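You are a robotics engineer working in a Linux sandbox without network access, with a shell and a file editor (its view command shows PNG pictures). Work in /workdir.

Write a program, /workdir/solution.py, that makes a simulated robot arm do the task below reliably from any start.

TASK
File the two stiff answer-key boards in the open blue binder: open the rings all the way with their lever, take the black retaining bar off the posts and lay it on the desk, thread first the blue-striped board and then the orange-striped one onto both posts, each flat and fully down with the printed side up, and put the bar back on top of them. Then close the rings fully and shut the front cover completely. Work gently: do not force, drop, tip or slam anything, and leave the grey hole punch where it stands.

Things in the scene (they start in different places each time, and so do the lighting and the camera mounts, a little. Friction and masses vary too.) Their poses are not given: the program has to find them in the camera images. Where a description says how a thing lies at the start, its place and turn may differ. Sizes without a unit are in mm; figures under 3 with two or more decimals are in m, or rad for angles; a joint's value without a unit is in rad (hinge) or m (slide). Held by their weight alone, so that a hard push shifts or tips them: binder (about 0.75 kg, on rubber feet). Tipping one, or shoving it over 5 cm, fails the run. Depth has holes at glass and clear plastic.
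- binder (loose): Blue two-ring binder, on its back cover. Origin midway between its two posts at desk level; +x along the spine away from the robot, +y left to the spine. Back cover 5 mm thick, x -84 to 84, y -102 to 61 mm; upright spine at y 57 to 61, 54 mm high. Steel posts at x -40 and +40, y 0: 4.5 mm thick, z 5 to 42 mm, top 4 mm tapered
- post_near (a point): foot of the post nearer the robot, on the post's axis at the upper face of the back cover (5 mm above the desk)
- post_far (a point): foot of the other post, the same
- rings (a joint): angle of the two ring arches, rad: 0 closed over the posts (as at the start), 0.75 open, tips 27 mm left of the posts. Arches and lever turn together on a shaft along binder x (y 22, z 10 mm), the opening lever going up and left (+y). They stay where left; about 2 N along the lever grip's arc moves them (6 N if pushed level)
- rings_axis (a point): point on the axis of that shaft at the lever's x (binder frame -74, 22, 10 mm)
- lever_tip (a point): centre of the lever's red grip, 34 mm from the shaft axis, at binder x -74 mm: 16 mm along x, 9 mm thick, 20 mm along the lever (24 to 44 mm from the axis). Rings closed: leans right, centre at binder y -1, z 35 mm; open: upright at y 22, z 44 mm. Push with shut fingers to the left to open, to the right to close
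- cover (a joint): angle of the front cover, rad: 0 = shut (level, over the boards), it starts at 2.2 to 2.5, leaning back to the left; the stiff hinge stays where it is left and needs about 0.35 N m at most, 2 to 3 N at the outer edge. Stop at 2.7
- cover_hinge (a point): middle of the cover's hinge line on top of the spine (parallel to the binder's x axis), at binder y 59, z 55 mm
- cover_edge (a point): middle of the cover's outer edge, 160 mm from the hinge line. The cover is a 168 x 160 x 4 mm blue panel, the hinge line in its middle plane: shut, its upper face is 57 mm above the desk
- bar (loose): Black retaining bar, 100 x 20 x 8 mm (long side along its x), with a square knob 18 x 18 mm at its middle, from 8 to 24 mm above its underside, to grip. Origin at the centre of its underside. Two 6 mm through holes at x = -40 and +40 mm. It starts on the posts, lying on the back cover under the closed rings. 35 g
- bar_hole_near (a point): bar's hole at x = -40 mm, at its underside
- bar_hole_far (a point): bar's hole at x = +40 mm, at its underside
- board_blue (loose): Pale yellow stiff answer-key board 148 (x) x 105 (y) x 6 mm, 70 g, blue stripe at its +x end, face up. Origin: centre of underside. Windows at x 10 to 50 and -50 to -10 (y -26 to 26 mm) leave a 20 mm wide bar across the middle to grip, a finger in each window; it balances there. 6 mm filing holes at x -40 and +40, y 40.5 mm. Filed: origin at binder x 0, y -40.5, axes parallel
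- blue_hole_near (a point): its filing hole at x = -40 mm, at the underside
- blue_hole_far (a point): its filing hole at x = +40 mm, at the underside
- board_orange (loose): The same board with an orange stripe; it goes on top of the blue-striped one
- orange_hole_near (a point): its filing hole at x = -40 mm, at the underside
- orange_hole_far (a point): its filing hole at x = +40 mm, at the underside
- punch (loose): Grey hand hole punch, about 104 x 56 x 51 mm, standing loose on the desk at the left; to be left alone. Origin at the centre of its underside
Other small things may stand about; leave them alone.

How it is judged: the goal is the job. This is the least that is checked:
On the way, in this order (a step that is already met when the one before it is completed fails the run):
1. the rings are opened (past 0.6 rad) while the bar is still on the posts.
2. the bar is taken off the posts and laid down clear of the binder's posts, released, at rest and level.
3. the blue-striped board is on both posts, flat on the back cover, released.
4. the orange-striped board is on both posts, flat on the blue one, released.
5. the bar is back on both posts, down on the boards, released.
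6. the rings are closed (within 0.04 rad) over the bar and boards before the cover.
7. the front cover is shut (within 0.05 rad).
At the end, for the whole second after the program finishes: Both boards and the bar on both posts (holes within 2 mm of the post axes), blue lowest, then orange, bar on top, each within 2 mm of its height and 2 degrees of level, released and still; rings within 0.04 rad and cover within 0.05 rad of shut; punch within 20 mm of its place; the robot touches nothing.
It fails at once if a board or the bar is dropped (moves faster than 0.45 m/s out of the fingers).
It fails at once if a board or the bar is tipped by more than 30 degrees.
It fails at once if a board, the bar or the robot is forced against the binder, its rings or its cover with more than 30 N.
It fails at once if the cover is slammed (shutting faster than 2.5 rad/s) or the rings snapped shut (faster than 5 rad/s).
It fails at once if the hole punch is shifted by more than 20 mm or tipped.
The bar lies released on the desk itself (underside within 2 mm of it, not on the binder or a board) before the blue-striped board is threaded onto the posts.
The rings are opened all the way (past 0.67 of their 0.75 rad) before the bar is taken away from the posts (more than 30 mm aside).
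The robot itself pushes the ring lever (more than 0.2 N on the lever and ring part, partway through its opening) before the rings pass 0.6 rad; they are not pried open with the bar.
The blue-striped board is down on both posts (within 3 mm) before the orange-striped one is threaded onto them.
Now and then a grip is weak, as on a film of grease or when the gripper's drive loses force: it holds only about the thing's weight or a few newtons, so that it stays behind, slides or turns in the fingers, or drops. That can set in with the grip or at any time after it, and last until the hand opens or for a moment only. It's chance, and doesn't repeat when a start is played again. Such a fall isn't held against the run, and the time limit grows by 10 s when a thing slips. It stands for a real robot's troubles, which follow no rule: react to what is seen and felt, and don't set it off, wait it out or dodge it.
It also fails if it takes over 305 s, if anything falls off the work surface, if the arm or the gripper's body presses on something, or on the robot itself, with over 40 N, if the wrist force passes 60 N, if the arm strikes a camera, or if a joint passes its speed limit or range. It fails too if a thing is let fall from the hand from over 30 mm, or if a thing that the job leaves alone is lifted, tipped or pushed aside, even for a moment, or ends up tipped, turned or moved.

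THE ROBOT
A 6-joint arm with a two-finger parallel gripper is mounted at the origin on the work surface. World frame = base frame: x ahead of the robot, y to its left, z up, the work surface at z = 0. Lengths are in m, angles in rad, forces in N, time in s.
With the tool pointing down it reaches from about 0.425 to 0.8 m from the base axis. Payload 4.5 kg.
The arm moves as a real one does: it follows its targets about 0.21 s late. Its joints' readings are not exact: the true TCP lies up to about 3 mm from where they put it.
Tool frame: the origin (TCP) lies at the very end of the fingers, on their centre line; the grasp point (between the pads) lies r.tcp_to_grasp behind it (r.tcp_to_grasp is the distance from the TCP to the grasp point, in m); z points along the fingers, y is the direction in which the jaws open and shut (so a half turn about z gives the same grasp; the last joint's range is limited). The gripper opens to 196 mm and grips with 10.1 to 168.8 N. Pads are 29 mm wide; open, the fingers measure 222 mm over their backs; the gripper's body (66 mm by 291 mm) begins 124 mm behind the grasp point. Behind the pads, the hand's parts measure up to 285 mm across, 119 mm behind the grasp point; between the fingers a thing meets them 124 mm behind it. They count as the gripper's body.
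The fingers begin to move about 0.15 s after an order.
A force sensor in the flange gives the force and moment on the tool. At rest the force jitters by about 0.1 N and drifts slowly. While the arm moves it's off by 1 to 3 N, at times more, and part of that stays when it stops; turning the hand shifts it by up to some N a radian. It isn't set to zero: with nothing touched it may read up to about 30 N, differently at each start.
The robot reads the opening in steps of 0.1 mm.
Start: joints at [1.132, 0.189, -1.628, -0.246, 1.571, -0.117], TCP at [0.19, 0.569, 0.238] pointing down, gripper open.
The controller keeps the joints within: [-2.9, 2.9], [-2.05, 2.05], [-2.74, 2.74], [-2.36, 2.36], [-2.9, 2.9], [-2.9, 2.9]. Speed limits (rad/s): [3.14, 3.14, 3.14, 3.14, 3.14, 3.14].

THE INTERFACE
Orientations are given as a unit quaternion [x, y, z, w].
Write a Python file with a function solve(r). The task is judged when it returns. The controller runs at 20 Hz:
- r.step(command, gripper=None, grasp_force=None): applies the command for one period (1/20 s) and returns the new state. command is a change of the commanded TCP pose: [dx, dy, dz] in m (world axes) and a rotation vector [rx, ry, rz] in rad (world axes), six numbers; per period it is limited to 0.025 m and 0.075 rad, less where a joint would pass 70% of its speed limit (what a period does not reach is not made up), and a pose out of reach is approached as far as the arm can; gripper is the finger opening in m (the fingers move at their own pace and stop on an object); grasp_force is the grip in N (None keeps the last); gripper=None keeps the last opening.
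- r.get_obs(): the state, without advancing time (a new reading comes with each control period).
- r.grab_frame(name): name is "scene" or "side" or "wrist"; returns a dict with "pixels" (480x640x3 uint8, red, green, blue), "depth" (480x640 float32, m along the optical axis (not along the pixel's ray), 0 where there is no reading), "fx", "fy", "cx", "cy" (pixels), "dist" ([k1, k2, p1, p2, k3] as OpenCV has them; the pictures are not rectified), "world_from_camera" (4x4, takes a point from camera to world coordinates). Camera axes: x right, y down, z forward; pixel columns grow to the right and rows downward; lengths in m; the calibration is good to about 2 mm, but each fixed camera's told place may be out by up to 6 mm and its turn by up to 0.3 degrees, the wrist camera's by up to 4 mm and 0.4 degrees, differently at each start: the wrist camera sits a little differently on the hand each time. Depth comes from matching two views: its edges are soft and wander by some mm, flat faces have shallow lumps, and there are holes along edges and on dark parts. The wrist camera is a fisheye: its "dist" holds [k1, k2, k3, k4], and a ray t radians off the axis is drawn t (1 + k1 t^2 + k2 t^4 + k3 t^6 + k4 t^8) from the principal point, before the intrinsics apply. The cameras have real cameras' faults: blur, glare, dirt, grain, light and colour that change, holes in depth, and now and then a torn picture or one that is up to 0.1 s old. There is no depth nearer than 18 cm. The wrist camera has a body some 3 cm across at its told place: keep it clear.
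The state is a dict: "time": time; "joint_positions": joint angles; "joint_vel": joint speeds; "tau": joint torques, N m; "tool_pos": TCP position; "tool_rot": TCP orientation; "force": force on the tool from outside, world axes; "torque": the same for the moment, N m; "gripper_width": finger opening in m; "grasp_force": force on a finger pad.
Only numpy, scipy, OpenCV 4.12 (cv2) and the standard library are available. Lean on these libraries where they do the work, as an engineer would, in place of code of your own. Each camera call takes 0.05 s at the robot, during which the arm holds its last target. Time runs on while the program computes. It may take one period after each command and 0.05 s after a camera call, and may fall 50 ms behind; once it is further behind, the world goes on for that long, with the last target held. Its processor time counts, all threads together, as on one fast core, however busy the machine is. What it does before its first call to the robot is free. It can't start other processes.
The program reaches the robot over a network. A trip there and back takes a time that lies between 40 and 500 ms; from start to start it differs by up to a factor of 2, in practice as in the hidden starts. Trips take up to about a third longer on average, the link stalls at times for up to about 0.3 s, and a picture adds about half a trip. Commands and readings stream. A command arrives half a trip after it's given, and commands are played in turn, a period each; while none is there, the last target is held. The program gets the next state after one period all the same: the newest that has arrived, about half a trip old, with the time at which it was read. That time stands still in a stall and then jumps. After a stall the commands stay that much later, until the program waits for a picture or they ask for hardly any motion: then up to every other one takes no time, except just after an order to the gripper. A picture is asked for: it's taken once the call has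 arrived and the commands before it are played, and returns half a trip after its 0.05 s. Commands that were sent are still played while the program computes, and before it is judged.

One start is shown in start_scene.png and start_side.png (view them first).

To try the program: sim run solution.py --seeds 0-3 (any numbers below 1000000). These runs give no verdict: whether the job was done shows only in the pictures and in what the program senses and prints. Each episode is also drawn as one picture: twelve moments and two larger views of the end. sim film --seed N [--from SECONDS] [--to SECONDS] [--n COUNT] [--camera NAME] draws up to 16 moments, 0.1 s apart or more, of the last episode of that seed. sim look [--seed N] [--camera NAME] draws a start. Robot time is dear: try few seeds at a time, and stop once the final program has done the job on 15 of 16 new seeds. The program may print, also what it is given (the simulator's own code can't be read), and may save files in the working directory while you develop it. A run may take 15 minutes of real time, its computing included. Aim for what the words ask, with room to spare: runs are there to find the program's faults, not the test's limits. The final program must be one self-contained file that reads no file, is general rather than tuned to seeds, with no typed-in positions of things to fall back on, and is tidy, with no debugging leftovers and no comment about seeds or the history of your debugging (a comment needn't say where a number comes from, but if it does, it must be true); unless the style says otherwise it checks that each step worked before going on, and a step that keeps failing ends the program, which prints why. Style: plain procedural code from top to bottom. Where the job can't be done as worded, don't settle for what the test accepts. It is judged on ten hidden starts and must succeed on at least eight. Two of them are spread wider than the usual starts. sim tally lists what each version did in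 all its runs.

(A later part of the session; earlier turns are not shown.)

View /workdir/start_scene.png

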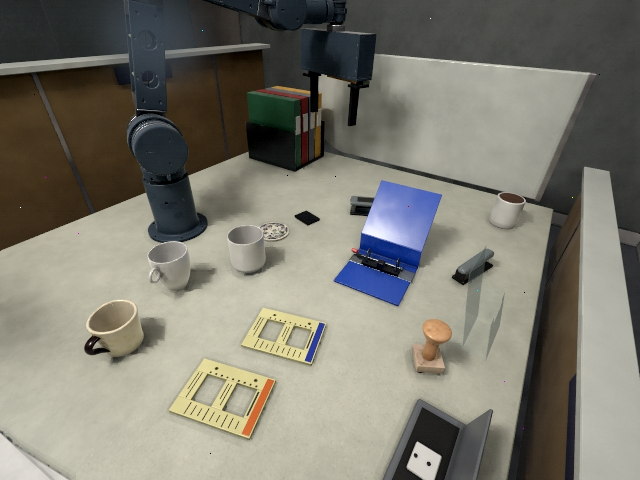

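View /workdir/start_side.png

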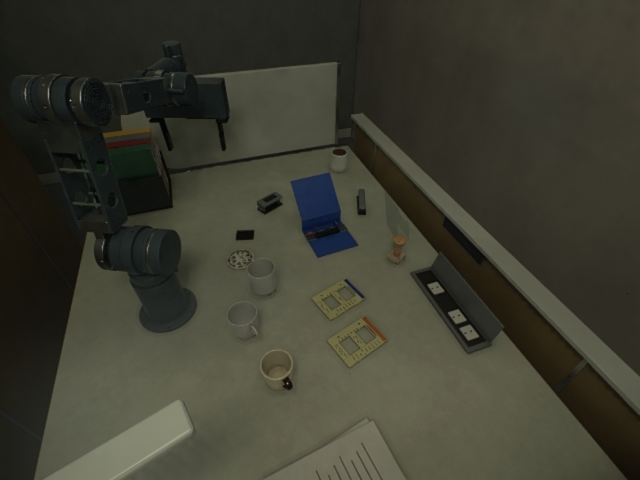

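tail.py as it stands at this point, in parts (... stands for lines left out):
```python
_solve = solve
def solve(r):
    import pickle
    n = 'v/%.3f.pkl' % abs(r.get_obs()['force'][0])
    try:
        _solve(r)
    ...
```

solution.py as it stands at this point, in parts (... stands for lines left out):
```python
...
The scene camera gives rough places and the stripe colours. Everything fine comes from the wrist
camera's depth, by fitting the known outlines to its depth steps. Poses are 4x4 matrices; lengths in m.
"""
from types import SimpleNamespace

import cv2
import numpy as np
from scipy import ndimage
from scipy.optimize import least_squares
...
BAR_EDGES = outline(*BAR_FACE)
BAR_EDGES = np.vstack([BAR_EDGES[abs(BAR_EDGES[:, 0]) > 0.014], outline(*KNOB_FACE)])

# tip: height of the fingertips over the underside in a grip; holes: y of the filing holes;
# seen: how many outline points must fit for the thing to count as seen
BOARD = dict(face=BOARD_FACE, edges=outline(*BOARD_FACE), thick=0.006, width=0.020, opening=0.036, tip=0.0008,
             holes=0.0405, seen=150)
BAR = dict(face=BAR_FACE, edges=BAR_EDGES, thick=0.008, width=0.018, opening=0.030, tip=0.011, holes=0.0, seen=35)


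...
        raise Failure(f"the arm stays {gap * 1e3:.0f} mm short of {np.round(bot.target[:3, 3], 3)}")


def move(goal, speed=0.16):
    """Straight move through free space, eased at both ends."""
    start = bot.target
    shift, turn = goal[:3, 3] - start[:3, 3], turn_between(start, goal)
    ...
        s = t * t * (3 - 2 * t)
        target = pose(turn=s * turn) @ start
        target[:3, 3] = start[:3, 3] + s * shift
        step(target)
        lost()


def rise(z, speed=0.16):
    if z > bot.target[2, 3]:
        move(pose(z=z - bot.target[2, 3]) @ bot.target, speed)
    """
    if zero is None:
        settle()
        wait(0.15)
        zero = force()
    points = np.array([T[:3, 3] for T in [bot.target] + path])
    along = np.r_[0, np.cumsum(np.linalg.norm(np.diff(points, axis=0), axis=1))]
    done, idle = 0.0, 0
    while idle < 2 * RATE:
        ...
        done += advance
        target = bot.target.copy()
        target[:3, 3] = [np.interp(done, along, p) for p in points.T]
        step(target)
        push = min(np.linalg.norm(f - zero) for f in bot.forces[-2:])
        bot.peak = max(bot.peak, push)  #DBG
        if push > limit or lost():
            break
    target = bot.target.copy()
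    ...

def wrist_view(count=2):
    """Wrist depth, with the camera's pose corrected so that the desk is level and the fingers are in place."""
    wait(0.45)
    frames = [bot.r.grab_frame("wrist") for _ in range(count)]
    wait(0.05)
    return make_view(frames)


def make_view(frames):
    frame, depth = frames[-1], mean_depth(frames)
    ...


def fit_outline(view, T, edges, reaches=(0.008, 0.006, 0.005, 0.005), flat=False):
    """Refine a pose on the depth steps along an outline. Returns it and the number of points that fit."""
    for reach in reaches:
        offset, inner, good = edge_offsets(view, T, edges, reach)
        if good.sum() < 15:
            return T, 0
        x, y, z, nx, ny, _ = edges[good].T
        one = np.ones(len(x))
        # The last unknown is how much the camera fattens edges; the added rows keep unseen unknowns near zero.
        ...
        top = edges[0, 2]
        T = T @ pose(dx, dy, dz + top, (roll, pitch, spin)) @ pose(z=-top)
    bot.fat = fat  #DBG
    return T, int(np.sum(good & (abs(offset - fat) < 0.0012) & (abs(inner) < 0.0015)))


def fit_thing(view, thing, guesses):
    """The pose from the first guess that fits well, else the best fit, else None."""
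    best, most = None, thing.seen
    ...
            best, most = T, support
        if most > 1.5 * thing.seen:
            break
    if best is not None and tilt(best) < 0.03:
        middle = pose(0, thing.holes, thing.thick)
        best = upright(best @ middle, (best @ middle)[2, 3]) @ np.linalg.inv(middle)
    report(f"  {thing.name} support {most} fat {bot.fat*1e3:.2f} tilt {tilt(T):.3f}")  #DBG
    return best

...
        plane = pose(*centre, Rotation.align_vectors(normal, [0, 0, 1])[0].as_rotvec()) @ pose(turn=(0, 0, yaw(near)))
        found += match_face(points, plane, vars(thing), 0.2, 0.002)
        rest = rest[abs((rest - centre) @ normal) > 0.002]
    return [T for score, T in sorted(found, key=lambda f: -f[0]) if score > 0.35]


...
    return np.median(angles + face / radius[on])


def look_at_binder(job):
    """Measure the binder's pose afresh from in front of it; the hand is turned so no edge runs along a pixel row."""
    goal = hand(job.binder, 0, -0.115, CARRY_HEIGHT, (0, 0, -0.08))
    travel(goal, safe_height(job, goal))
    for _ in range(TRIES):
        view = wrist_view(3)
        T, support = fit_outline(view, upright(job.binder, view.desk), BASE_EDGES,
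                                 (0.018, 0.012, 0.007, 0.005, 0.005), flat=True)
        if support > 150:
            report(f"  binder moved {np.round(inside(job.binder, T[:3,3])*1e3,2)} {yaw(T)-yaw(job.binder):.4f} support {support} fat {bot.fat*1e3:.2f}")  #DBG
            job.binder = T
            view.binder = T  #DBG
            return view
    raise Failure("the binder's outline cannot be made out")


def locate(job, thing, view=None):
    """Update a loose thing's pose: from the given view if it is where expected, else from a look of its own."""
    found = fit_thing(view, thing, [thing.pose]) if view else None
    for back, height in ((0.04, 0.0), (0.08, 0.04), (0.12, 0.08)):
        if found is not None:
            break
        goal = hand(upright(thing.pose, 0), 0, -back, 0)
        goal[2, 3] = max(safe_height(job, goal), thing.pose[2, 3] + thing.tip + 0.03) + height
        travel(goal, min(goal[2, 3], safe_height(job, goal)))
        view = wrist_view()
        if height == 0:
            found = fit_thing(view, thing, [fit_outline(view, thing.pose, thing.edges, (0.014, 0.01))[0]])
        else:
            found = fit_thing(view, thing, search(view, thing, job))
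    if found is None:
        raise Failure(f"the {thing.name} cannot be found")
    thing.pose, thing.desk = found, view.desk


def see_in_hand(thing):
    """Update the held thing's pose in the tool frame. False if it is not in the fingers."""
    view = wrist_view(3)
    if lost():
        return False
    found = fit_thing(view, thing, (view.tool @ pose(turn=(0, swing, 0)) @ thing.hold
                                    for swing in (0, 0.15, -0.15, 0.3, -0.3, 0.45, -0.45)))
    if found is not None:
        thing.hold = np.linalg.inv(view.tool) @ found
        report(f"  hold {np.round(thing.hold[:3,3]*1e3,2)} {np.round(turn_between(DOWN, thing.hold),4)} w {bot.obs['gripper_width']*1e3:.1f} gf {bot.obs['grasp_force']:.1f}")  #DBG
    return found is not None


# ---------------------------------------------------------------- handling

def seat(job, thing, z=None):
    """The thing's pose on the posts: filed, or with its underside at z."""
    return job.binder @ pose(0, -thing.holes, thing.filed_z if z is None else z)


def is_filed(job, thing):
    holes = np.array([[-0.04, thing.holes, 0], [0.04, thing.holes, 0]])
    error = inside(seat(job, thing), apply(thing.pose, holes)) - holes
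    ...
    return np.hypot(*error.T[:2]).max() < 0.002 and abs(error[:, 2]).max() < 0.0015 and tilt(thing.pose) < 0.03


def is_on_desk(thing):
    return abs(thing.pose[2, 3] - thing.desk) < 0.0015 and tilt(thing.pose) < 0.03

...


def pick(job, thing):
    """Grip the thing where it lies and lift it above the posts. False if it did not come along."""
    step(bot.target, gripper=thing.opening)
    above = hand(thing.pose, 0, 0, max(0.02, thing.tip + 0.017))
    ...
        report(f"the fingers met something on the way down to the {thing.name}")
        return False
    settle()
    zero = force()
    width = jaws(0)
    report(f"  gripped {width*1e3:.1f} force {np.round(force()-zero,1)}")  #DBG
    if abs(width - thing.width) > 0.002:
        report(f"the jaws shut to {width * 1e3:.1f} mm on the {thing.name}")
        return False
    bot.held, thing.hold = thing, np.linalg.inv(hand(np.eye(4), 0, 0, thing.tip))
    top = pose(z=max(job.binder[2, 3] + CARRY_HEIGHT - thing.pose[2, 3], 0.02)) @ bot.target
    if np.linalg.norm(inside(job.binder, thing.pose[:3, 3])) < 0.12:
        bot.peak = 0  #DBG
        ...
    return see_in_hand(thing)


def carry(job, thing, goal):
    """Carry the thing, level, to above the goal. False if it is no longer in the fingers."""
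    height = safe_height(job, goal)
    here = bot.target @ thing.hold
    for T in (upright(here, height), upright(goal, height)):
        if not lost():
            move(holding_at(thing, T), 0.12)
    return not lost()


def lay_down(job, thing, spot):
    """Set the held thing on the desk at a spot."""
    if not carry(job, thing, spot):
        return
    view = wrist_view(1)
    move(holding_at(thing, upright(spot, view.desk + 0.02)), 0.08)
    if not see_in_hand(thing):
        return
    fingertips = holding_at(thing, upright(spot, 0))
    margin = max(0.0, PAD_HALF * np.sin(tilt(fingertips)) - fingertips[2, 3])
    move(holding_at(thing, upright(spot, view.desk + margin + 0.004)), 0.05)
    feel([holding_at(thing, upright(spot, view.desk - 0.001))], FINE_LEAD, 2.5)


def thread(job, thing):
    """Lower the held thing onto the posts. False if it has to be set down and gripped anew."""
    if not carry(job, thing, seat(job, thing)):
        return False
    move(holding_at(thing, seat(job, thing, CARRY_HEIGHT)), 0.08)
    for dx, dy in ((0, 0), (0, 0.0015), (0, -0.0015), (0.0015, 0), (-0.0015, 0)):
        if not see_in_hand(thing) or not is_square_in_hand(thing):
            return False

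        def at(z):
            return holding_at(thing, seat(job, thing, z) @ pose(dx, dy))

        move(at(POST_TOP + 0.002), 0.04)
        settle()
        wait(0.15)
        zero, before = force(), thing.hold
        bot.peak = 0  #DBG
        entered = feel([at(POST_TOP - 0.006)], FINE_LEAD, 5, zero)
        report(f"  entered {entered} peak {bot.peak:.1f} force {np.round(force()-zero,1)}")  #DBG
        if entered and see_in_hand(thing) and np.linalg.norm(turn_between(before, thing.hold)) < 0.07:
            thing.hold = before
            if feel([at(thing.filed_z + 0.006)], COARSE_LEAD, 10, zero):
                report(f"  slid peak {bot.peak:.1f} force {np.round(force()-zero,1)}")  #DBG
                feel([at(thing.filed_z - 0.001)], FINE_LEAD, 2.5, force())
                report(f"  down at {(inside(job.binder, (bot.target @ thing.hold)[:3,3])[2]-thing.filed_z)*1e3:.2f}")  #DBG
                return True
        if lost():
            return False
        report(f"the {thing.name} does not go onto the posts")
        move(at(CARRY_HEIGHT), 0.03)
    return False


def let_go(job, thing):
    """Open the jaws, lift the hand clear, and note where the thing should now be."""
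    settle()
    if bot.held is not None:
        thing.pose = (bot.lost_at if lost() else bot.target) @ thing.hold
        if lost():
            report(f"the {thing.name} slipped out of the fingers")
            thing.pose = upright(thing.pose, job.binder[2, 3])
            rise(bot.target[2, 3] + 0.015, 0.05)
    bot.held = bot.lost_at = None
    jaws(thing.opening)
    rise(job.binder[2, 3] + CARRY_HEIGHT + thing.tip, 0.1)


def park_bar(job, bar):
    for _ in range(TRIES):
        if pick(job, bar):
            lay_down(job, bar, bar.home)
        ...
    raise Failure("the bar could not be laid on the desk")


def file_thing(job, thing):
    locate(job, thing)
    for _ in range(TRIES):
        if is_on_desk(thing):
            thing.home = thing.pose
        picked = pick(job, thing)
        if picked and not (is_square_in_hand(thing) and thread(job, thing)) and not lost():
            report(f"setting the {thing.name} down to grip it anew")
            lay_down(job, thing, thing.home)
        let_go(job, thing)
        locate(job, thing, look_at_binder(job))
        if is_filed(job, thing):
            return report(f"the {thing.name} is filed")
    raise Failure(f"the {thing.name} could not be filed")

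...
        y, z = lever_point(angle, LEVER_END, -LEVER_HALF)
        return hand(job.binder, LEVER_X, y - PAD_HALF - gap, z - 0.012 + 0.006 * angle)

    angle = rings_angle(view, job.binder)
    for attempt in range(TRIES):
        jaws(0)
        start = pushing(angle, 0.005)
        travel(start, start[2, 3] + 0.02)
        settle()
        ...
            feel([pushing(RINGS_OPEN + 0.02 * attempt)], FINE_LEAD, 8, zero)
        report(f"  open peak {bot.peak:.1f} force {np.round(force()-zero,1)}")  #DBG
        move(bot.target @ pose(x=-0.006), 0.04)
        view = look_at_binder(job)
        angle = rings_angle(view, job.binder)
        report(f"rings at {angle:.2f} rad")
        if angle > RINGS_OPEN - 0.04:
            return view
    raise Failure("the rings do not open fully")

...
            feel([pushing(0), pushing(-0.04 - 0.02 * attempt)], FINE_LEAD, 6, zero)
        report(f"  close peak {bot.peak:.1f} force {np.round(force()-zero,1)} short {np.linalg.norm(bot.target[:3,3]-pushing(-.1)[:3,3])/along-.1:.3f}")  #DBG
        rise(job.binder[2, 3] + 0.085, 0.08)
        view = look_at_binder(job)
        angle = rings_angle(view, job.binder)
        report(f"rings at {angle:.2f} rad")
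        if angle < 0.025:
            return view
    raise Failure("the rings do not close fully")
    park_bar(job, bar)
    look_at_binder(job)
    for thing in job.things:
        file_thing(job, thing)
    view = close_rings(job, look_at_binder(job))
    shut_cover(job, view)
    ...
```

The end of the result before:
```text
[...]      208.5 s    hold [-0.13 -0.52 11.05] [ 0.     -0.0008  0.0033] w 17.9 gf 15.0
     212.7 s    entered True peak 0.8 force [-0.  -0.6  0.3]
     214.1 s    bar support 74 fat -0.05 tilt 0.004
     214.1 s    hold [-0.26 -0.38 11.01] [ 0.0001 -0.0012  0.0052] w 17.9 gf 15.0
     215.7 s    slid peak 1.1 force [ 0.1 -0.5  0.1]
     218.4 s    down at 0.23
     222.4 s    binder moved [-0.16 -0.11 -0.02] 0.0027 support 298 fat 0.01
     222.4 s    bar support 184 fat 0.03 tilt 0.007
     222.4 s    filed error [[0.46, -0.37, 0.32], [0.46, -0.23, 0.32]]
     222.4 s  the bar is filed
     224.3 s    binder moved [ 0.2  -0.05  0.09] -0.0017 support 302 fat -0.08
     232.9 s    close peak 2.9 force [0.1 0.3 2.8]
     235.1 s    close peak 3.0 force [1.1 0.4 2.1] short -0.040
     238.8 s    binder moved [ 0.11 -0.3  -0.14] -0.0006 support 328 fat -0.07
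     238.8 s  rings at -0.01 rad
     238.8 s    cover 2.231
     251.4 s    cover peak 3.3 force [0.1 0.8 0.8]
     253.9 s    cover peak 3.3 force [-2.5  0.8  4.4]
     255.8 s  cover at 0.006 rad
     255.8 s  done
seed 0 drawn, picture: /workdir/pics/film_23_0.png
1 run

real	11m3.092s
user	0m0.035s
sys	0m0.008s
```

View /workdir/pics/film_23_0.png

```bash
cd /workdir; ls -la v; sim film --seed 0 --from 222 --to 256 --n 16 --camera side
```

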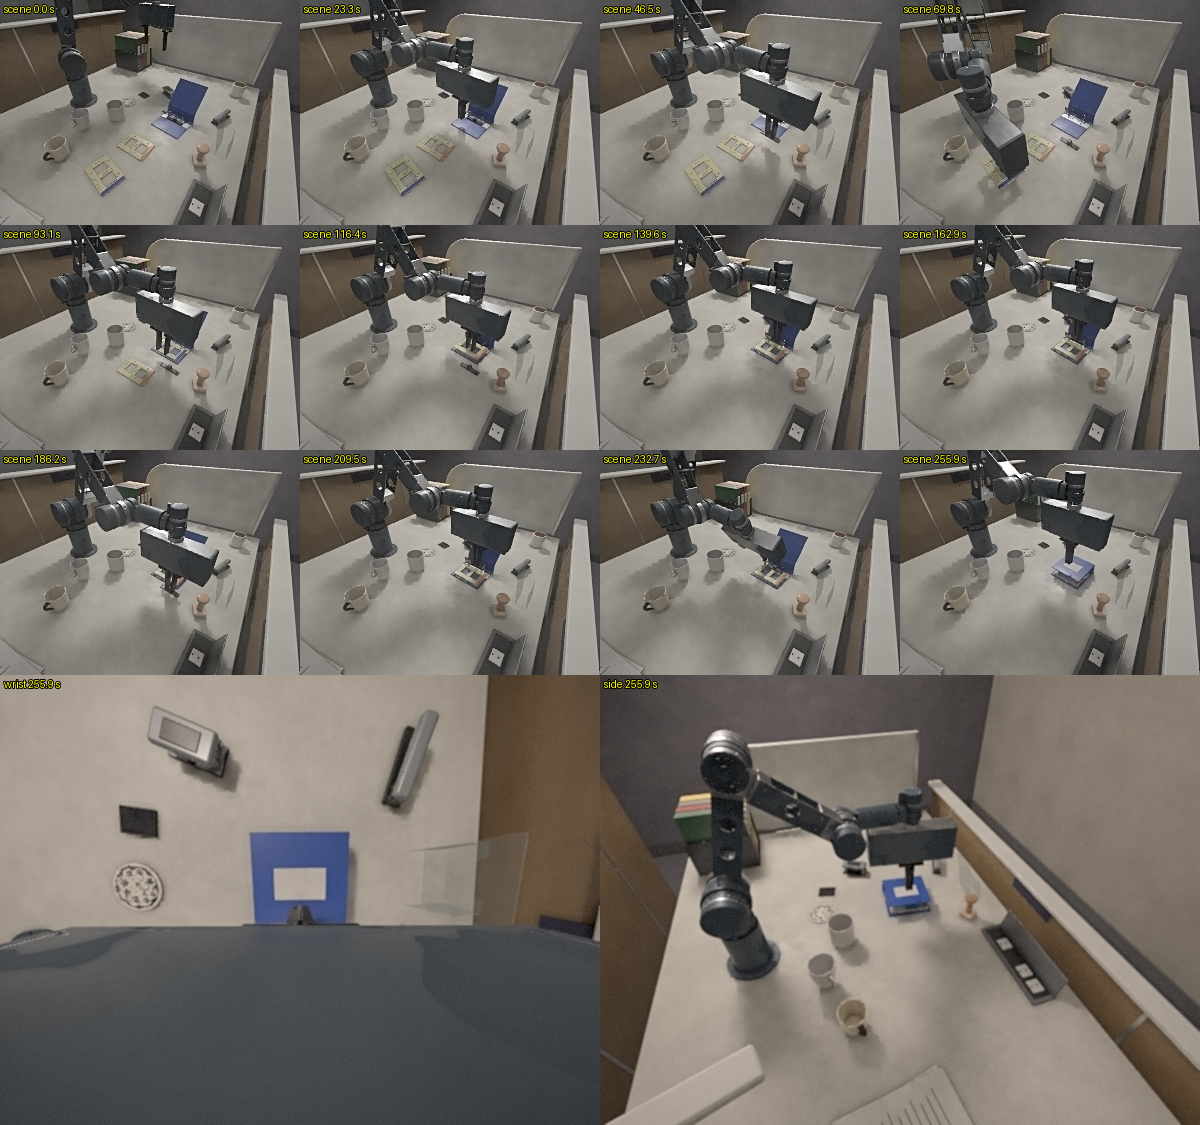

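```text
total 65544
drwxr-xr-x 2 agent agent     4096 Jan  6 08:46 .
drwxr-xr-x 6 agent agent     4096 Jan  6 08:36 ..
-rw-r--r-- 1 agent agent 67108864 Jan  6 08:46 4.640.pkl
picture: /workdir/pics/part_0_0.png
```

View /workdir/pics/part_0_0.png

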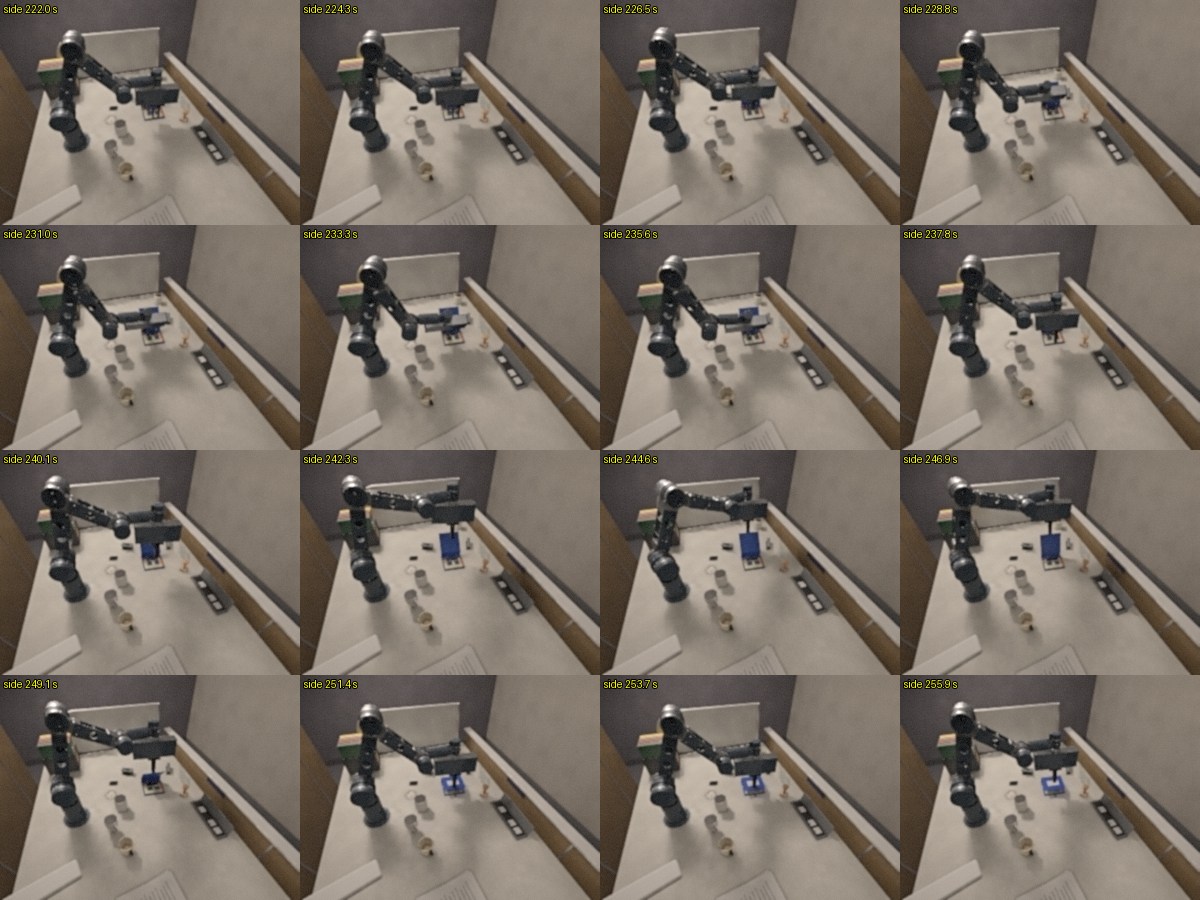

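```bash
cd /workdir; rm v/*; python3 - <<'E'
s=open('solution.py').read()
def rep(a,b):
    global s
    assert s.count(a)==1,(s.count(a),a)
    s=s.replace(a,b)
def between(a,b,new):
    global s
    i=s.index(a);j=s.index(b,i);s=s[:i]+new+s[j:]
rep("from types import","from itertools import chain\nfrom types import")
between("# tip: height","\n\n# ----",'''# tip: height of the fingertips over the underside in a grip; holes: y of the filing holes
BOARD = dict(face=BOARD_FACE, edges=outline(*BOARD_FACE), thick=0.006, width=0.020, opening=0.036, tip=0.0008,
             holes=0.0405)
BAR = dict(face=BAR_FACE, edges=BAR_EDGES, thick=0.008, width=0.018, opening=0.030, tip=0.011, holes=0.0)
''')
rep('''def move(goal, speed=0.16):
    """Straight move through free space, eased at both ends."""''','''def move(goal, speed=0.22):
    """Straight move through free space, eased at both ends. It stops short if the load is lost."""''')
rep('''        step(target)
        lost()


def rise(z, speed=0.16):''','''        if lost():
            return
        step(target)


def rise(z, speed=0.22):''')
rep('''    wait(0.45)
    frames = [bot.r.grab_frame("wrist") for _ in range(count)]
    wait(0.05)
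''','''    wait(0.45)
    t0 = time.time()  #DBG
    frames = [bot.r.grab_frame("wrist") for _ in range(count)]
    bot.tg += time.time() - t0; bot.ng += count  #DBG
    wait(0.05)
''')
rep("import cv2\n","import time  #DBG\nimport cv2\n")
rep("0, 0  #DBG\n","0, 0; bot.tg = bot.ng = 0  #DBG\n")
rep('''        offset, inner, good = edge_offsets(view, T, edges, reach)
''','''        offset, inner, good = edge_offsets(view, T, edges, reach)
        if flat:
            good &= abs(inner) < 0.0015
''')
rep('''    """Refine a pose on the depth steps along an outline. Returns it and the number of points that fit."""''',
'''    """Refine a pose on the depth steps along an outline, keeping its height and level if `flat`.

    Returns the pose and the share of the outline that fits.
    """''')
rep("int(np.sum(good & (abs(offset - fat) < 0.0012) & (abs(inner) < 0.0015)))","np.mean(good & (abs(offset - fat) < 0.0012) & (abs(inner) < 0.0015))")
between("def fit_thing","    if best is not None and tilt",'''def fit_thing(view, thing, guesses, least):
    """The pose from the first guess that fits well, else the best, or None if under `least` of the outline fits."""
    best, most = None, least
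    for guess in guesses:
        T, support = fit_outline(view, guess, thing.edges)
        if support > most:
            best, most = T, support
        if most > least + 0.1:
            break
''')
rep("support {most} fat","support {most:.2f} fat")
rep("    return [T for score, T in sorted(found, key=lambda f: -f[0]) if score > 0.35]","    yield from (T for score, T in sorted(found, key=lambda f: -f[0]) if score > 0.3)")
between("def look_at_binder","# ---------------------------------------------------------------- handling",'''def look_at_binder(job):
    """Measure the binder's pose afresh from in front of it; the hand is turned so no edge runs along a pixel row."""
    for _ in range(TRIES):
        goal = hand(job.binder, 0, -0.115, CARRY_HEIGHT, (0, 0, -0.08))
        travel(goal, safe_height(job, goal))
        view = wrist_view(3)
        guess = upright(job.binder, view.desk)
        shifts = sorted(((x, y) for x in range(-3, 4) for y in range(-3, 4)), key=np.linalg.norm)
        for shift in 0.005 * np.array(shifts):
            T, support = fit_outline(view, guess @ pose(*shift), BASE_EDGES, (0.006, 0.005, 0.005, 0.0045), flat=True)
            offset, inner, good = edge_offsets(view, T, BASE_EDGES, 0.0045)
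            good &= (abs(offset) < 0.0012) & (abs(inner) < 0.0015)
            sides = [good[BASE_EDGES[:, 3] == nx].mean() for nx in (-1, 0, 1)]
            if min(sides) > 0.15 and support > 0.35:
                report(f"  binder moved {np.round(inside(job.binder, T[:3,3])*1e3,2)} {yaw(T)-yaw(job.binder):.4f} support {np.round(sides,2)} {shift} fat {bot.fat*1e3:.2f}")  #DBG
                job.binder = T
                view.binder = T  #DBG
                return view
    raise Failure("the binder's outline cannot be made out")


def locate(job, thing, view=None):
    """Update a loose thing's pose: from the given view if it is where expected, else by looking for it."""
    found = fit_thing(view, thing, [thing.pose], 0.6) if view else None
    for back, extra, least in ((0.05, 0.0, 0.6), (0.08, 0.03, 0.5), (0.14, 0.08, 0.4)):
        if found is not None:
            break
        goal = hand(upright(thing.pose, 0), 0, -back, 0)
        goal[2, 3] = max(safe_height(job, goal) + thing.tip + extra, bot.target[2, 3])
        travel(goal, goal[2, 3])
        view = wrist_view()
        nearby = fit_outline(view, thing.pose, thing.edges, (0.014, 0.01))[0]
        found = fit_thing(view, thing, chain([nearby], search(view, thing, job)), least)
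    if found is None:
        raise Failure(f"the {thing.name} cannot be found")
    thing.pose, thing.desk = found, view.desk


def see_in_hand(thing, count=1):
    """Update the held thing's pose in the tool frame. False if it is not seen in the fingers."""
    for _ in range(2):
        view = wrist_view(count)
        if lost():
            break
        swings = (view.tool @ pose(turn=(0, a, 0)) @ thing.hold for a in (0, 0.15, -0.15, 0.3, -0.3, 0.45, -0.45))
        found = fit_thing(view, thing, swings, 0.18)
        if found is not None:
            thing.hold = np.linalg.inv(view.tool) @ found
            report(f"  hold {np.round(thing.hold[:3,3]*1e3,2)} {np.round(turn_between(DOWN, thing.hold),4)} w {bot.obs['gripper_width']*1e3:.1f} gf {bot.obs['grasp_force']:.1f}")  #DBG
            return True
    return False


''')
between("def is_filed","def is_on_desk",'''def hole_errors(job, thing):
    """Where the thing's two holes are from their filed places, in the binder's axes."""
    holes = np.array([[-0.04, thing.holes, 0], [0.04, thing.holes, 0]])
    return inside(seat(job, thing), apply(thing.pose, holes)) - holes


def is_filed(job, thing):
    error = hole_errors(job, thing)
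    report(f"  filed error {np.round(error*1e3,2).tolist()}")  #DBG
    return np.hypot(*error.T[:2]).max() < 0.002 and abs(error[:, 2]).max() < 0.0015 and tilt(thing.pose) < 0.03


''')
rep('''    """Grip the thing where it lies and lift it above the posts. False if it did not come along."""''','''    """Grip the thing where it lies and lift it above the posts. False if the hand is empty."""''')
between("    top = pose(z=max(job.binder","def carry",'''    gripped = bot.target
    if np.linalg.norm(inside(job.binder, thing.pose[:3, 3])) > 0.13:
        rise(gripped[2, 3] + CARRY_HEIGHT, 0.08)
        return not lost()
    error = hole_errors(job, thing)
    if np.hypot(*error.T[:2]).max() < 0.003 and tilt(thing.pose) > 0.03:
        # Wedged aslant on the posts: levelling it about its holes frees it.
        move(holding_at(thing, seat(job, thing, thing.filed_z + error[:, 2].mean())), 0.01)
        zero = None
    underside = (bot.target @ thing.hold)[2, 3] - job.binder[2, 3]
    bot.peak = 0  #DBG
    if not feel([pose(z=max(CARRY_HEIGHT - underside, 0.015)) @ bot.target], 1.5 * COARSE_LEAD, 10, zero) and not lost():
        report(f"the {thing.name} catches on the way up")
        feel([gripped], 1.5 * FINE_LEAD, 15, zero)
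        return False
    report(f"  lift peak {bot.peak:.1f}")  #DBG
    return not lost()


''')
between("def carry","def let_go",'''def carry(job, thing, goal):
    """Carry the thing, level, to above the goal. False if it is no longer in the fingers."""
    height = safe_height(job, goal)
    here = bot.target @ thing.hold
    if here[2, 3] < height - 0.002 or tilt(here) > 0.03:
        move(holding_at(thing, upright(here, max(height, here[2, 3]))), 0.1)
    move(holding_at(thing, upright(goal, height)), 0.16)
    return not lost()


def lay_down(job, thing, spot):
    """Set the held thing on the desk at a spot."""
    if not carry(job, thing, spot):
        return
    desk = wrist_view(1).desk
    move(holding_at(thing, upright(spot, desk + 0.022)), 0.08)
    if see_in_hand(thing):
        fingertips = holding_at(thing, upright(spot, 0))
        margin = max(0.0, PAD_HALF * np.sin(tilt(fingertips)) - fingertips[2, 3])
        move(holding_at(thing, upright(spot, desk + margin + 0.004)), 0.05)
    feel([holding_at(thing, upright(spot, desk - 0.001))], FINE_LEAD, 2.5)


def thread(job, thing):
    """Lower the held thing onto the posts. False if it has to be set down and gripped anew."""
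    def at(z):
        return holding_at(thing, seat(job, thing, z))

    if not (see_in_hand(thing) and is_square_in_hand(thing) and carry(job, thing, seat(job, thing))):
        return False
    for _ in range(2):
        if not (see_in_hand(thing, 3) and is_square_in_hand(thing)):
            return False
        move(at(POST_TOP + 0.002), 0.04)
        zero, aimed = rest_force(), thing.hold
        bot.peak = 0  #DBG
        entered = feel([at(POST_TOP - 0.006)], FINE_LEAD, 5, zero)
        report(f"  entered {entered} peak {bot.peak:.1f} force {np.round(force()-zero,1)}")  #DBG
        # In a weak grip the posts can push the thing aside without any force to feel, so look as well.
        entered = (entered and see_in_hand(thing) and np.linalg.norm(turn_between(aimed, thing.hold)) < 0.07
                   and abs(thing.hold[2, 3] - aimed[2, 3]) < 0.003)
        thing.hold = aimed
        if entered and feel([at(thing.filed_z + 0.006)], COARSE_LEAD, 10, zero):
            report(f"  slid peak {bot.peak:.1f} force {np.round(force()-zero,1)}")  #DBG
            feel([at(thing.filed_z - 0.001)], FINE_LEAD, 2.5, force())
            report(f"  down at {(inside(job.binder, (bot.target @ thing.hold)[:3,3])[2]-thing.filed_z)*1e3:.2f}")  #DBG
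            return True
        if lost():
            return False
        report(f"the {thing.name} does not go onto the posts")
        move(at(CARRY_HEIGHT), 0.03)
    return False


''')
between("def let_go","def park_bar",'''def let_go(job, thing):
    """Open the jaws, lift the hand clear, and note where the thing should now be."""
    settle()
    slipped = lost()
    if bot.held is not None:
        thing.pose = (bot.lost_at if slipped else bot.target) @ thing.hold
    bot.held = bot.lost_at = None
    if slipped:
        report(f"the {thing.name} slipped out of the fingers")
        thing.pose = upright(thing.pose, job.binder[2, 3])
        rise(job.binder[2, 3] + CARRY_HEIGHT + 0.025, 0.1)
    jaws(thing.opening)
    rise(job.binder[2, 3] + CARRY_HEIGHT + thing.tip, 0.1)


''')
rep('''        picked = pick(job, thing)
        if picked and not (is_square_in_hand(thing) and thread(job, thing)) and not lost():''','''        if pick(job, thing) and not thread(job, thing) and not lost():''')
rep('''        locate(job, thing, look_at_binder(job))
        if is_filed(job, thing):
            return report(f"the {thing.name} is filed")''','''        view = look_at_binder(job)
        locate(job, thing, view)
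        if is_filed(job, thing):
            report(f"the {thing.name} is filed")
            return view''')
rep('''        file_thing(job, thing)
    view = close_rings(job, look_at_binder(job))''','''        view = file_thing(job, thing)
    view = close_rings(job, view)''')
rep('''def move(goal''','''def rest_force():
    settle()
    wait(0.1)
    return force()


def move(goal''')
rep('''        settle()
        wait(0.15)
        zero = force()
''','''        zero = rest_force()
''')
s=s.replace('''        settle()
        zero = force()
''','''        zero = rest_force()
''').replace('''    settle()
    zero = force()
''','''    zero = rest_force()
''')
rep('''        goal = hand(job.binder, 0, -0.115, CARRY_HEIGHT, (0, 0, -0.08))
        travel(goal, safe_height(job, goal))''','''        goal = hand(job.binder, 0, -0.115, 0, (0, 0, -0.08))
        goal[2, 3] = max(safe_height(job, goal), min(bot.target[2, 3], CARRY_HEIGHT + 0.03))
        travel(goal, goal[2, 3])''')
rep('''    angle = rings_angle(view, job.binder)
    for attempt in range(TRIES):
        jaws(0)''','''    angle = rings_angle(view, job.binder)
    report(f"  rings start {angle:.3f}")  #DBG
    for attempt in range(TRIES):
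        jaws(0)''')
open('solution.py','w').write(s)
E
cat > tail.py <<'E'

_solve = solve
def solve(r):
    import pickle
    n = 'v/%.3f.pkl' % abs(r.get_obs()['force'][0]); t0 = time.time()
    try:
        _solve(r)
    finally:
        for v in bot.log:
            v.points = None; v.frame = dict(v.frame, depth=None, pixels=None); v.depth = v.depth[:290].astype('f4')
        pickle.dump((bot.log[:70], bot.rays[:290].astype('f4')), open(n, 'wb')); print(n, 'wall', time.time()-t0, 'grab', bot.tg, bot.ng)
E
cat solution.py tail.py > dev.py; time sim run dev.py --seeds 1-3 > o1.txt; cat o1.txt
```

```text
seed 1: ran (187.44 s, 1.93 s of it while the program computed)
  peaks (forces smoothed over 0.04 s; joint_speed as a share of its limit): {'wrist_N': 17.77, 'joint_speed': 0.21}
  printed:
       board 0.67674375 -0.13688045062478157 0.500695469897521
       board 0.61626023 0.8643700531247739 -0.1526816696323604
       0.0 s    binder [0.573 0.139] 0.12 blue [ 0.556 -0.096] 0.10 orange [ 0.535 -0.291] -0.10 spot [ 0.685 -0.181]
      13.1 s  camera x error 0.01 264
      18.4 s  camera height error -1.11
      22.4 s    binder moved [-1.79  0.04  0.08] -0.0099 support [0.71 0.99 0.71] [0. 0.] fat 0.35
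      22.4 s    rings start -0.002
      29.0 s    open peak 3.0 force [-0.2 -1.5 -2.1]
      30.6 s    open peak 3.0 force [-0.  -1.4 -2.3]
      34.0 s    binder moved [-0.25  0.05  0.  ] 0.0033 support [0.59 0.95 0.69] [0. 0.] fat 0.37
      34.0 s  rings at 0.76 rad
      34.0 s    bar support 0.89 fat -0.05 tilt 0.004
      40.2 s    gripped 17.9 force [ 0.1 -0.1  0.1]
      43.5 s    lift peak 3.2
      49.1 s    bar support 0.38 fat 0.27 tilt 0.004
      49.1 s    hold [-0.23 -0.66 11.22] [ 0.0002 -0.0003  0.0062] w 17.9 gf 15.0
      56.2 s    bar support 1.00 fat -0.05 tilt 0.006
      56.2 s  the bar lies on the desk
      59.8 s    binder moved [-0.45  0.38 -0.01] -0.0021 support [0.61 0.98 0.67] [0. 0.] fat 0.49
      62.5 s    blue board support 0.92 fat -0.00 tilt 0.001
      68.2 s    gripped 19.7 force [-0.1 -0.1  0.2]
      70.1 s    blue board support 0.49 fat 0.06 tilt 0.001
      70.1 s    hold [ 0.11 -0.51  0.73] [-0.0002 -0.0005  0.006 ] w 19.7 gf 15.0
      73.7 s    blue board support 0.49 fat 0.15 tilt 0.001
      73.7 s    hold [ 0.01 -0.65  0.75] [-0.0001 -0.0009  0.005 ] w 19.7 gf 15.0
      78.5 s    entered True peak 1.6 force [ 0.3 -1.3  0.5]
      79.4 s    blue board support 0.48 fat 0.08 tilt 0.001
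      79.4 s    hold [ 0.01 -0.53  0.73] [-0.0001 -0.0012  0.0068] w 19.7 gf 15.0
      82.4 s    slid peak 2.1 force [ 0.6 -1.4  0.6]
      85.2 s    down at 0.65
      89.5 s    binder moved [-0.02 -0.26 -0.12] 0.0022 support [0.62 0.83 0.68] [0. 0.] fat 0.42
      89.5 s    blue board support 0.96 fat 0.01 tilt 0.001
      89.5 s    filed error [[0.64, 0.25, 0.54], [0.64, 0.12, 0.54]]
      89.5 s  the blue board is filed
      93.3 s    orange board support 0.90 fat -0.05 tilt 0.001
      99.0 s    gripped 19.7 force [-0.4 -0.1  0.2]
     100.9 s    orange board support 0.49 fat 0.14 tilt 0.003
     100.9 s    hold [ 0.05 -0.61  0.81] [-0.0002 -0.0005  0.0049] w 19.7 gf 15.0
     106.3 s    orange board support 0.49 fat 0.14 tilt 0.005
     106.3 s    hold [ 0.1  -0.7   0.84] [-0.0001 -0.0009  0.0066] w 19.7 gf 15.0
     111.0 s    entered True peak 0.8 force [ 0.5 -0.4  0.2]
     112.0 s    orange board support 0.48 fat 0.14 tilt 0.002
     112.0 s    hold [ 0.21 -0.59  0.8 ] [-0.0001 -0.0013  0.0077] w 19.7 gf 15.0
     114.3 s    slid peak 1.2 force [ 0.4 -0.5  0.2]
     117.2 s    down at 0.69
     121.3 s    binder moved [ 0.1  -0.1   0.01] 0.0001 support [0.62 0.83 0.71] [0. 0.] fat 0.27
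     121.3 s    orange board support 0.96 fat -0.00 tilt 0.001
     121.3 s    filed error [[0.57, -0.12, 0.49], [0.57, 0.06, 0.49]]
     121.3 s  the orange board is filed
     125.0 s    bar support 1.00 fat 0.04 tilt 0.007
     130.6 s    gripped 17.9 force [ 0.   0.1 -0.1]
     132.5 s    bar support 0.38 fat 0.29 tilt 0.017
     132.5 s    hold [-0.02 -0.45 11.06] [-0.0002 -0.0005  0.0035] w 17.9 gf 7.2
     137.4 s    bar support 0.37 fat 0.21 tilt 0.020
     137.4 s    hold [-0.07 -0.59 11.01] [-0.0002 -0.0009  0.0059] w 17.9 gf 7.2
     142.1 s    entered True peak 0.5 force [-0.  -0.1 -0.3]
     143.0 s    bar support 0.35 fat 0.11 tilt 0.019
     143.0 s    hold [-0.21 -0.76 11.03] [-0.0001 -0.0012  0.0052] w 17.9 gf 7.2
     144.8 s    slid peak 0.8 force [ 0.1 -0.2 -0.2]
     148.2 s    down at -1.00
     152.3 s    binder moved [-0.17 -0.14  0.02] -0.0008 support [0.63 0.99 0.71] [0. 0.] fat 0.29
     152.3 s    bar support 0.97 fat 0.16 tilt 0.001
     152.3 s    filed error [[-0.06, -0.22, 0.58], [-0.06, -0.01, 0.58]]
     152.3 s  the bar is filed
     161.2 s    close peak 2.5 force [0.8 0.8 2.4]
     164.0 s    close peak 6.0 force [-0.4  2.8  5. ] short -0.024
     167.7 s    binder moved [0.56 0.09 0.03] -0.0025 support [0.72 0.98 0.72] [0. 0.] fat 0.09
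     167.7 s  rings at -0.01 rad
     167.7 s    cover 2.276
     180.8 s    cover peak 3.4 force [-0.6 -0.1  0.9]
     183.8 s    cover peak 4.5 force [-3.8  0.4  5.7]
     185.8 s  cover at 0.008 rad
     185.9 s  done
    v/1.253.pkl wall 638.6911542415619 grab 108.57970261573792 50
seed 2: ran (193.85 s, 1.56 s of it while the program computed)
  peaks (forces smoothed over 0.04 s; joint_speed as a share of its limit): {'wrist_N': 19.84, 'joint_speed': 0.25}
  printed:
       board 0.6693477 1.2878542883066382 0.19721420721720592
       board 0.6352894 -0.4080753873090534 0.5569141227801796
       0.0 s    binder [0.552 0.145] -0.09 blue [ 0.442 -0.33 ] -0.10 orange [ 0.526 -0.072] 0.24 spot [ 0.63  -0.168]
      11.8 s  camera x error 0.29 270
      15.6 s  camera height error -3.02
      19.4 s    binder moved [-1.09 -2.27  0.09] -0.0139 support [0.66 0.86 0.69] [0. 0.] fat 0.46
      19.4 s    rings start -0.002
      25.4 s    open peak 2.8 force [-0.4 -1.6 -2.3]
      26.9 s    open peak 3.1 force [-0.7 -2.3 -1.8]
      30.1 s    binder moved [0.23 0.35 0.01] -0.0040 support [0.6  0.87 0.69] [0. 0.] fat 0.58
      30.1 s  rings at 0.73 rad
      30.1 s    bar support 0.88 fat 0.02 tilt 0.001
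      36.0 s    gripped 17.9 force [ 0.2 -0.2  0. ]
      39.0 s    lift peak 2.5
      44.3 s    bar support 0.36 fat 0.10 tilt 0.017
      44.3 s    hold [-0.71 -0.26 11.24] [ 0.0002 -0.0003 -0.005 ] w 17.9 gf 15.0
      50.8 s    bar support 0.99 fat 0.12 tilt 0.007
      50.8 s  the bar lies on the desk
      54.0 s    binder moved [-0.59  0.03 -0.04] 0.0009 support [0.62 0.93 0.73] [0. 0.] fat 0.54
      58.1 s    blue board support 0.91 fat 0.11 tilt 0.001
      63.3 s    gripped 19.7 force [-0.1 -0.4  0.3]
      65.1 s    blue board support 0.51 fat 0.37 tilt 0.005
      65.1 s    hold [-0.07 -0.2   3.48] [-0.0001 -0.0006  0.009 ] w 17.8 gf 23.0
      65.1 s  setting the blue board down to grip it anew
      67.8 s    blue board support 0.52 fat 0.23 tilt 0.003
      67.8 s    hold [-0.03 -0.15  3.5 ] [ 0.0001 -0.0008  0.0063] w 17.8 gf 23.0
      76.5 s    binder moved [-0.04  0.01  0.03] 0.0021 support [0.6  0.85 0.69] [0. 0.] fat 0.58
      76.5 s    blue board support 0.60 fat 0.58 tilt 0.000
      80.8 s    blue board support 0.91 fat 0.14 tilt 0.001
      80.8 s    filed error [[-55.22, -445.2, -4.89], [-55.23, -446.16, -4.89]]
      86.2 s    gripped 19.7 force [-0.1 -0.4  0.4]
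      88.0 s    blue board support 0.51 fat 0.35 tilt 0.002
      88.0 s    hold [-0.11 -0.23  0.7 ] [-0.0001 -0.0006 -0.0018] w 19.7 gf 15.0
      93.7 s    blue board support 0.50 fat 0.29 tilt 0.002
      93.7 s    hold [-0.16 -0.22  0.71] [-0.0001 -0.001  -0.0037] w 19.7 gf 15.0
      97.9 s    entered True peak 0.8 force [-0.6 -0.5 -0.4]
      98.7 s    blue board support 0.49 fat 0.24 tilt 0.003
      98.7 s    hold [-0.16 -0.11  0.71] [-0.     -0.0014 -0.005 ] w 19.7 gf 15.0
     101.4 s    slid peak 1.1 force [-0.2 -0.5 -0.5]
     104.2 s    down at -0.02
     107.8 s    binder moved [ 5.76 -0.44  0.01] 0.0178 support [0.59 0.81 0.68] [0. 0.] fat 0.51
     107.8 s    blue board support 0.95 fat 0.11 tilt 0.001
     107.8 s    filed error [[-0.09, 0.34, 0.57], [-0.09, -0.0, 0.57]]
     107.8 s  the blue board is filed
     110.5 s    orange board support 0.90 fat 0.03 tilt 0.003
     115.8 s    gripped 19.8 force [-0.1 -0.4  0.1]
     117.6 s    orange board support 0.50 fat 0.25 tilt 0.003
     117.6 s    hold [-0.18 -0.19  0.57] [-0.0002 -0.0005 -0.0053] w 19.8 gf 15.0
     120.7 s    orange board support 0.51 fat 0.30 tilt 0.004
     120.7 s    hold [ 0.02 -0.26  0.62] [-0.0001 -0.0009 -0.004 ] w 19.8 gf 15.0
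     124.9 s    entered True peak 1.0 force [ 0.2 -0.6 -0. ]
     125.7 s    orange board support 0.51 fat 0.24 tilt 0.006
     125.7 s    hold [ 0.07 -0.34  0.61] [-0.0001 -0.0013 -0.003 ] w 19.8 gf 15.0
     127.8 s    slid peak 1.1 force [ 0.3 -0.1  0.2]
     130.5 s    down at 0.61
     134.3 s    binder moved [ 0.14 -0.11 -0.02] -0.0039 support [0.62 0.91 0.67] [0. 0.] fat 0.40
     134.3 s    orange board support 0.98 fat 0.14 tilt 0.001
     134.3 s    filed error [[0.07, -0.11, 0.54], [0.07, 0.35, 0.54]]
     134.3 s  the orange board is filed
     137.6 s    bar support 0.99 fat 0.30 tilt 0.016
     142.8 s    gripped 17.9 force [0.1 0.1 0.1]
     144.6 s    bar support 0.38 fat -0.29 tilt 0.007
     144.6 s    hold [ 1.000e-02 -2.500e-01  1.078e+01] [-0.0002 -0.0004 -0.0032] w 17.9 gf 15.0
     149.0 s    bar support 0.37 fat 0.15 tilt 0.006
     149.0 s    hold [-0.43 -0.38 10.85] [-0.0002 -0.0007 -0.0031] w 17.9 gf 15.0
     153.2 s    entered True peak 0.9 force [ 0.2 -0.6 -0.2]
     154.0 s    bar support 0.38 fat 0.04 tilt 0.004
     154.0 s    hold [-0.36 -0.42 10.85] [-0.0001 -0.0011 -0.    ] w 17.9 gf 15.0
     155.5 s    slid peak 1.4 force [-0.  -0.9  0.2]
     158.1 s    down at 0.64
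     161.9 s    binder moved [-0.22  0.04 -0.03] 0.0016 support [0.6  0.95 0.62] [0. 0.] fat 0.42
     161.9 s    bar support 0.98 fat 0.12 tilt 0.007
     161.9 s    filed error [[0.45, 0.35, 0.59], [0.45, 0.16, 0.59]]
     161.9 s  the bar is filed
     170.0 s    close peak 2.6 force [0.3 0.7 2.1]
     172.2 s    close peak 2.7 force [0.9 0.8 2.2] short -0.040
     175.7 s    binder moved [ 0.15 -0.2  -0.12] 0.0027 support [0.65 0.98 0.73] [0. 0.] fat 0.33
     175.7 s  rings at 0.01 rad
     175.7 s    cover 2.349
     187.7 s    cover peak 3.3 force [0.1 0.7 0.8]
     190.4 s    cover peak 3.3 force [-2.5  1.   4.5]
     192.3 s  cover at 0.009 rad
     192.4 s  done
    v/0.348.pkl wall 665.0887677669525 grab 111.19800424575806 58
seed 3: ran (182.12 s, 1.46 s of it while the program computed)
  peaks (forces smoothed over 0.04 s; joint_speed as a share of its limit): {'wrist_N': 19.71, 'joint_speed': 0.21}
  printed:
       board 0.6493935 1.1926885503527398 0.07982296981836112
       board 0.63735473 -0.29773186131328094 0.5980000309437381
       0.0 s    binder [0.541 0.15 ] 0.02 blue [ 0.505 -0.321] 0.10 orange [ 0.589 -0.141] 0.03 spot [0.645 0.002]
      11.4 s  camera x error 0.14 248
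      17.8 s  camera height error 1.22
      21.3 s    binder moved [ 0.41 -2.29  0.26] -0.0056 support [0.71 0.81 0.71] [0. 0.] fat -0.12
      21.3 s    rings start -0.014
      27.7 s    open peak 2.9 force [-0.2 -1.5 -2. ]
      29.3 s    open peak 2.9 force [-0.  -1.5 -1.9]
      32.6 s    binder moved [ 0.11  0.13 -0.02] 0.0023 support [0.63 0.96 0.75] [0. 0.] fat 0.08
      32.6 s  rings at 0.73 rad
      32.6 s    bar support 0.87 fat -0.14 tilt 0.007
      38.6 s    gripped 17.9 force [-0.1 -0.   0.1]
      41.9 s    lift peak 2.8
      45.9 s    bar support 0.35 fat 0.12 tilt 0.004
      45.9 s    hold [-0.06 -0.22 11.23] [ 0.0002 -0.0003  0.0008] w 17.9 gf 15.0
      53.1 s    bar support 1.00 fat -0.15 tilt 0.003
      53.1 s  the bar lies on the desk
      55.9 s    binder moved [-0.68  0.24  0.05] 0.0000 support [0.64 0.98 0.73] [0. 0.] fat 0.09
      60.0 s    blue board support 0.90 fat -0.16 tilt 0.002
      65.6 s    gripped 19.7 force [-0.  -0.2  0. ]
      67.5 s    blue board support 0.49 fat 0.26 tilt 0.002
      67.5 s    hold [ 0.19 -0.11  0.95] [-0.0002 -0.0005  0.0023] w 19.7 gf 15.0
      73.2 s    blue board support 0.50 fat 0.26 tilt 0.002
      73.2 s    hold [ 0.07 -0.2   0.98] [-0.0001 -0.0009  0.0026] w 19.7 gf 15.0
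      77.9 s    entered True peak 0.4 force [-0.2 -0.3  0.1]
      78.8 s    blue board support 0.45 fat 0.07 tilt 0.001
      78.8 s    hold [ 0.16 -0.27  0.96] [-0.0001 -0.0012  0.0016] w 19.7 gf 15.0
      81.7 s    slid peak 0.6 force [-0.1 -0.1  0.2]
      84.9 s    down at 0.20
      89.0 s    binder moved [ 0.3  -0.37 -0.03] -0.0009 support [0.63 0.9  0.72] [0. 0.] fat 0.03
      89.0 s    blue board support 0.95 fat -0.08 tilt 0.001
      89.0 s    filed error [[0.05, -0.08, 0.31], [0.05, 0.35, 0.31]]
      89.0 s  the blue board is filed
      92.0 s    orange board support 0.89 fat -0.15 tilt 0.002
      97.6 s    gripped 19.8 force [-0.  -0.2 -0. ]
      99.4 s    orange board support 0.49 fat 0.11 tilt 0.005
      99.4 s    hold [ 0.4  -0.15  1.06] [-0.0002 -0.0004  0.0007] w 19.8 gf 15.0
     103.5 s    orange board support 0.49 fat 0.14 tilt 0.004
     103.5 s    hold [ 0.41 -0.15  1.05] [-0.0002 -0.0008  0.0004] w 19.8 gf 15.0
     108.2 s    entered True peak 0.6 force [-0.2  0.1 -0. ]
     109.1 s    orange board support 0.48 fat 0.10 tilt 0.005
     109.1 s    hold [ 0.48 -0.18  1.05] [-0.0001 -0.0012 -0.0007] w 19.8 gf 15.0
     111.4 s    slid peak 0.7 force [-0.2  0.3 -0.3]
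     114.6 s    down at 0.09
     118.8 s    binder moved [-0.12  0.32  0.  ] 0.0001 support [0.64 0.92 0.74] [0. 0.] fat 0.03
     118.8 s    orange board support 0.96 fat -0.02 tilt 0.001
     118.8 s    filed error [[0.52, -0.94, 0.25], [0.52, -0.8, 0.25]]
     118.8 s  the orange board is filed
     121.6 s    bar support 1.00 fat 0.23 tilt 0.010
     127.1 s    gripped 17.9 force [ 0.1 -0.  -0.1]
     129.0 s    bar support 0.37 fat 0.28 tilt 0.021
     129.0 s    hold [ 0.13 -0.2  11.11] [-0.0002 -0.0004  0.005 ] w 17.9 gf 15.0
     132.3 s    bar support 0.37 fat 0.01 tilt 0.012
     132.3 s    hold [ 0.19 -0.26 11.08] [-0.0002 -0.0007  0.0015] w 17.9 gf 15.0
     136.9 s    entered True peak 0.4 force [-0.1 -0.   0.1]
     137.8 s    bar support 0.36 fat -0.02 tilt 0.009
     137.8 s    hold [ 0.08  0.03 11.07] [-0.0001 -0.0011 -0.0004] w 17.9 gf 15.0
     139.6 s    slid peak 0.7 force [-0.   0.  -0.1]
     142.6 s    down at 0.14
     146.7 s    binder moved [-0.08 -0.06  0.01] 0.0033 support [0.64 0.99 0.73] [0. 0.] fat 0.07
     146.7 s    bar support 0.96 fat -0.02 tilt 0.015
     146.7 s    filed error [[0.54, -0.75, 0.22], [0.54, -0.75, 0.22]]
     146.7 s  the bar is filed
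     155.5 s    close peak 3.0 force [0.2 0.7 2.4]
     158.2 s    close peak 4.2 force [0.9 1.9 2.8] short -0.040
     161.9 s    binder moved [0.22 0.   0.03] -0.0027 support [0.71 1.   0.73] [0. 0.] fat -0.01
     161.9 s  rings at -0.01 rad
     161.9 s    cover 2.482
     175.4 s    cover peak 5.0 force [-0.4 -0.8  0.9]
     178.4 s    cover peak 5.0 force [-3.4 -1.1  5.1]
     180.5 s  cover at 0.005 rad
     180.6 s  done
    v/4.164.pkl wall 584.7322509288788 grab 100.66287183761597 50
seed 1 drawn, picture: /workdir/pics/film_26_1.png
seed 2 drawn, picture: /workdir/pics/film_26_2.png
seed 3 drawn, picture: /workdir/pics/film_26_3.png
3 run

real	11m20.624s
user	0m0.075s
sys	0m0.020s
```

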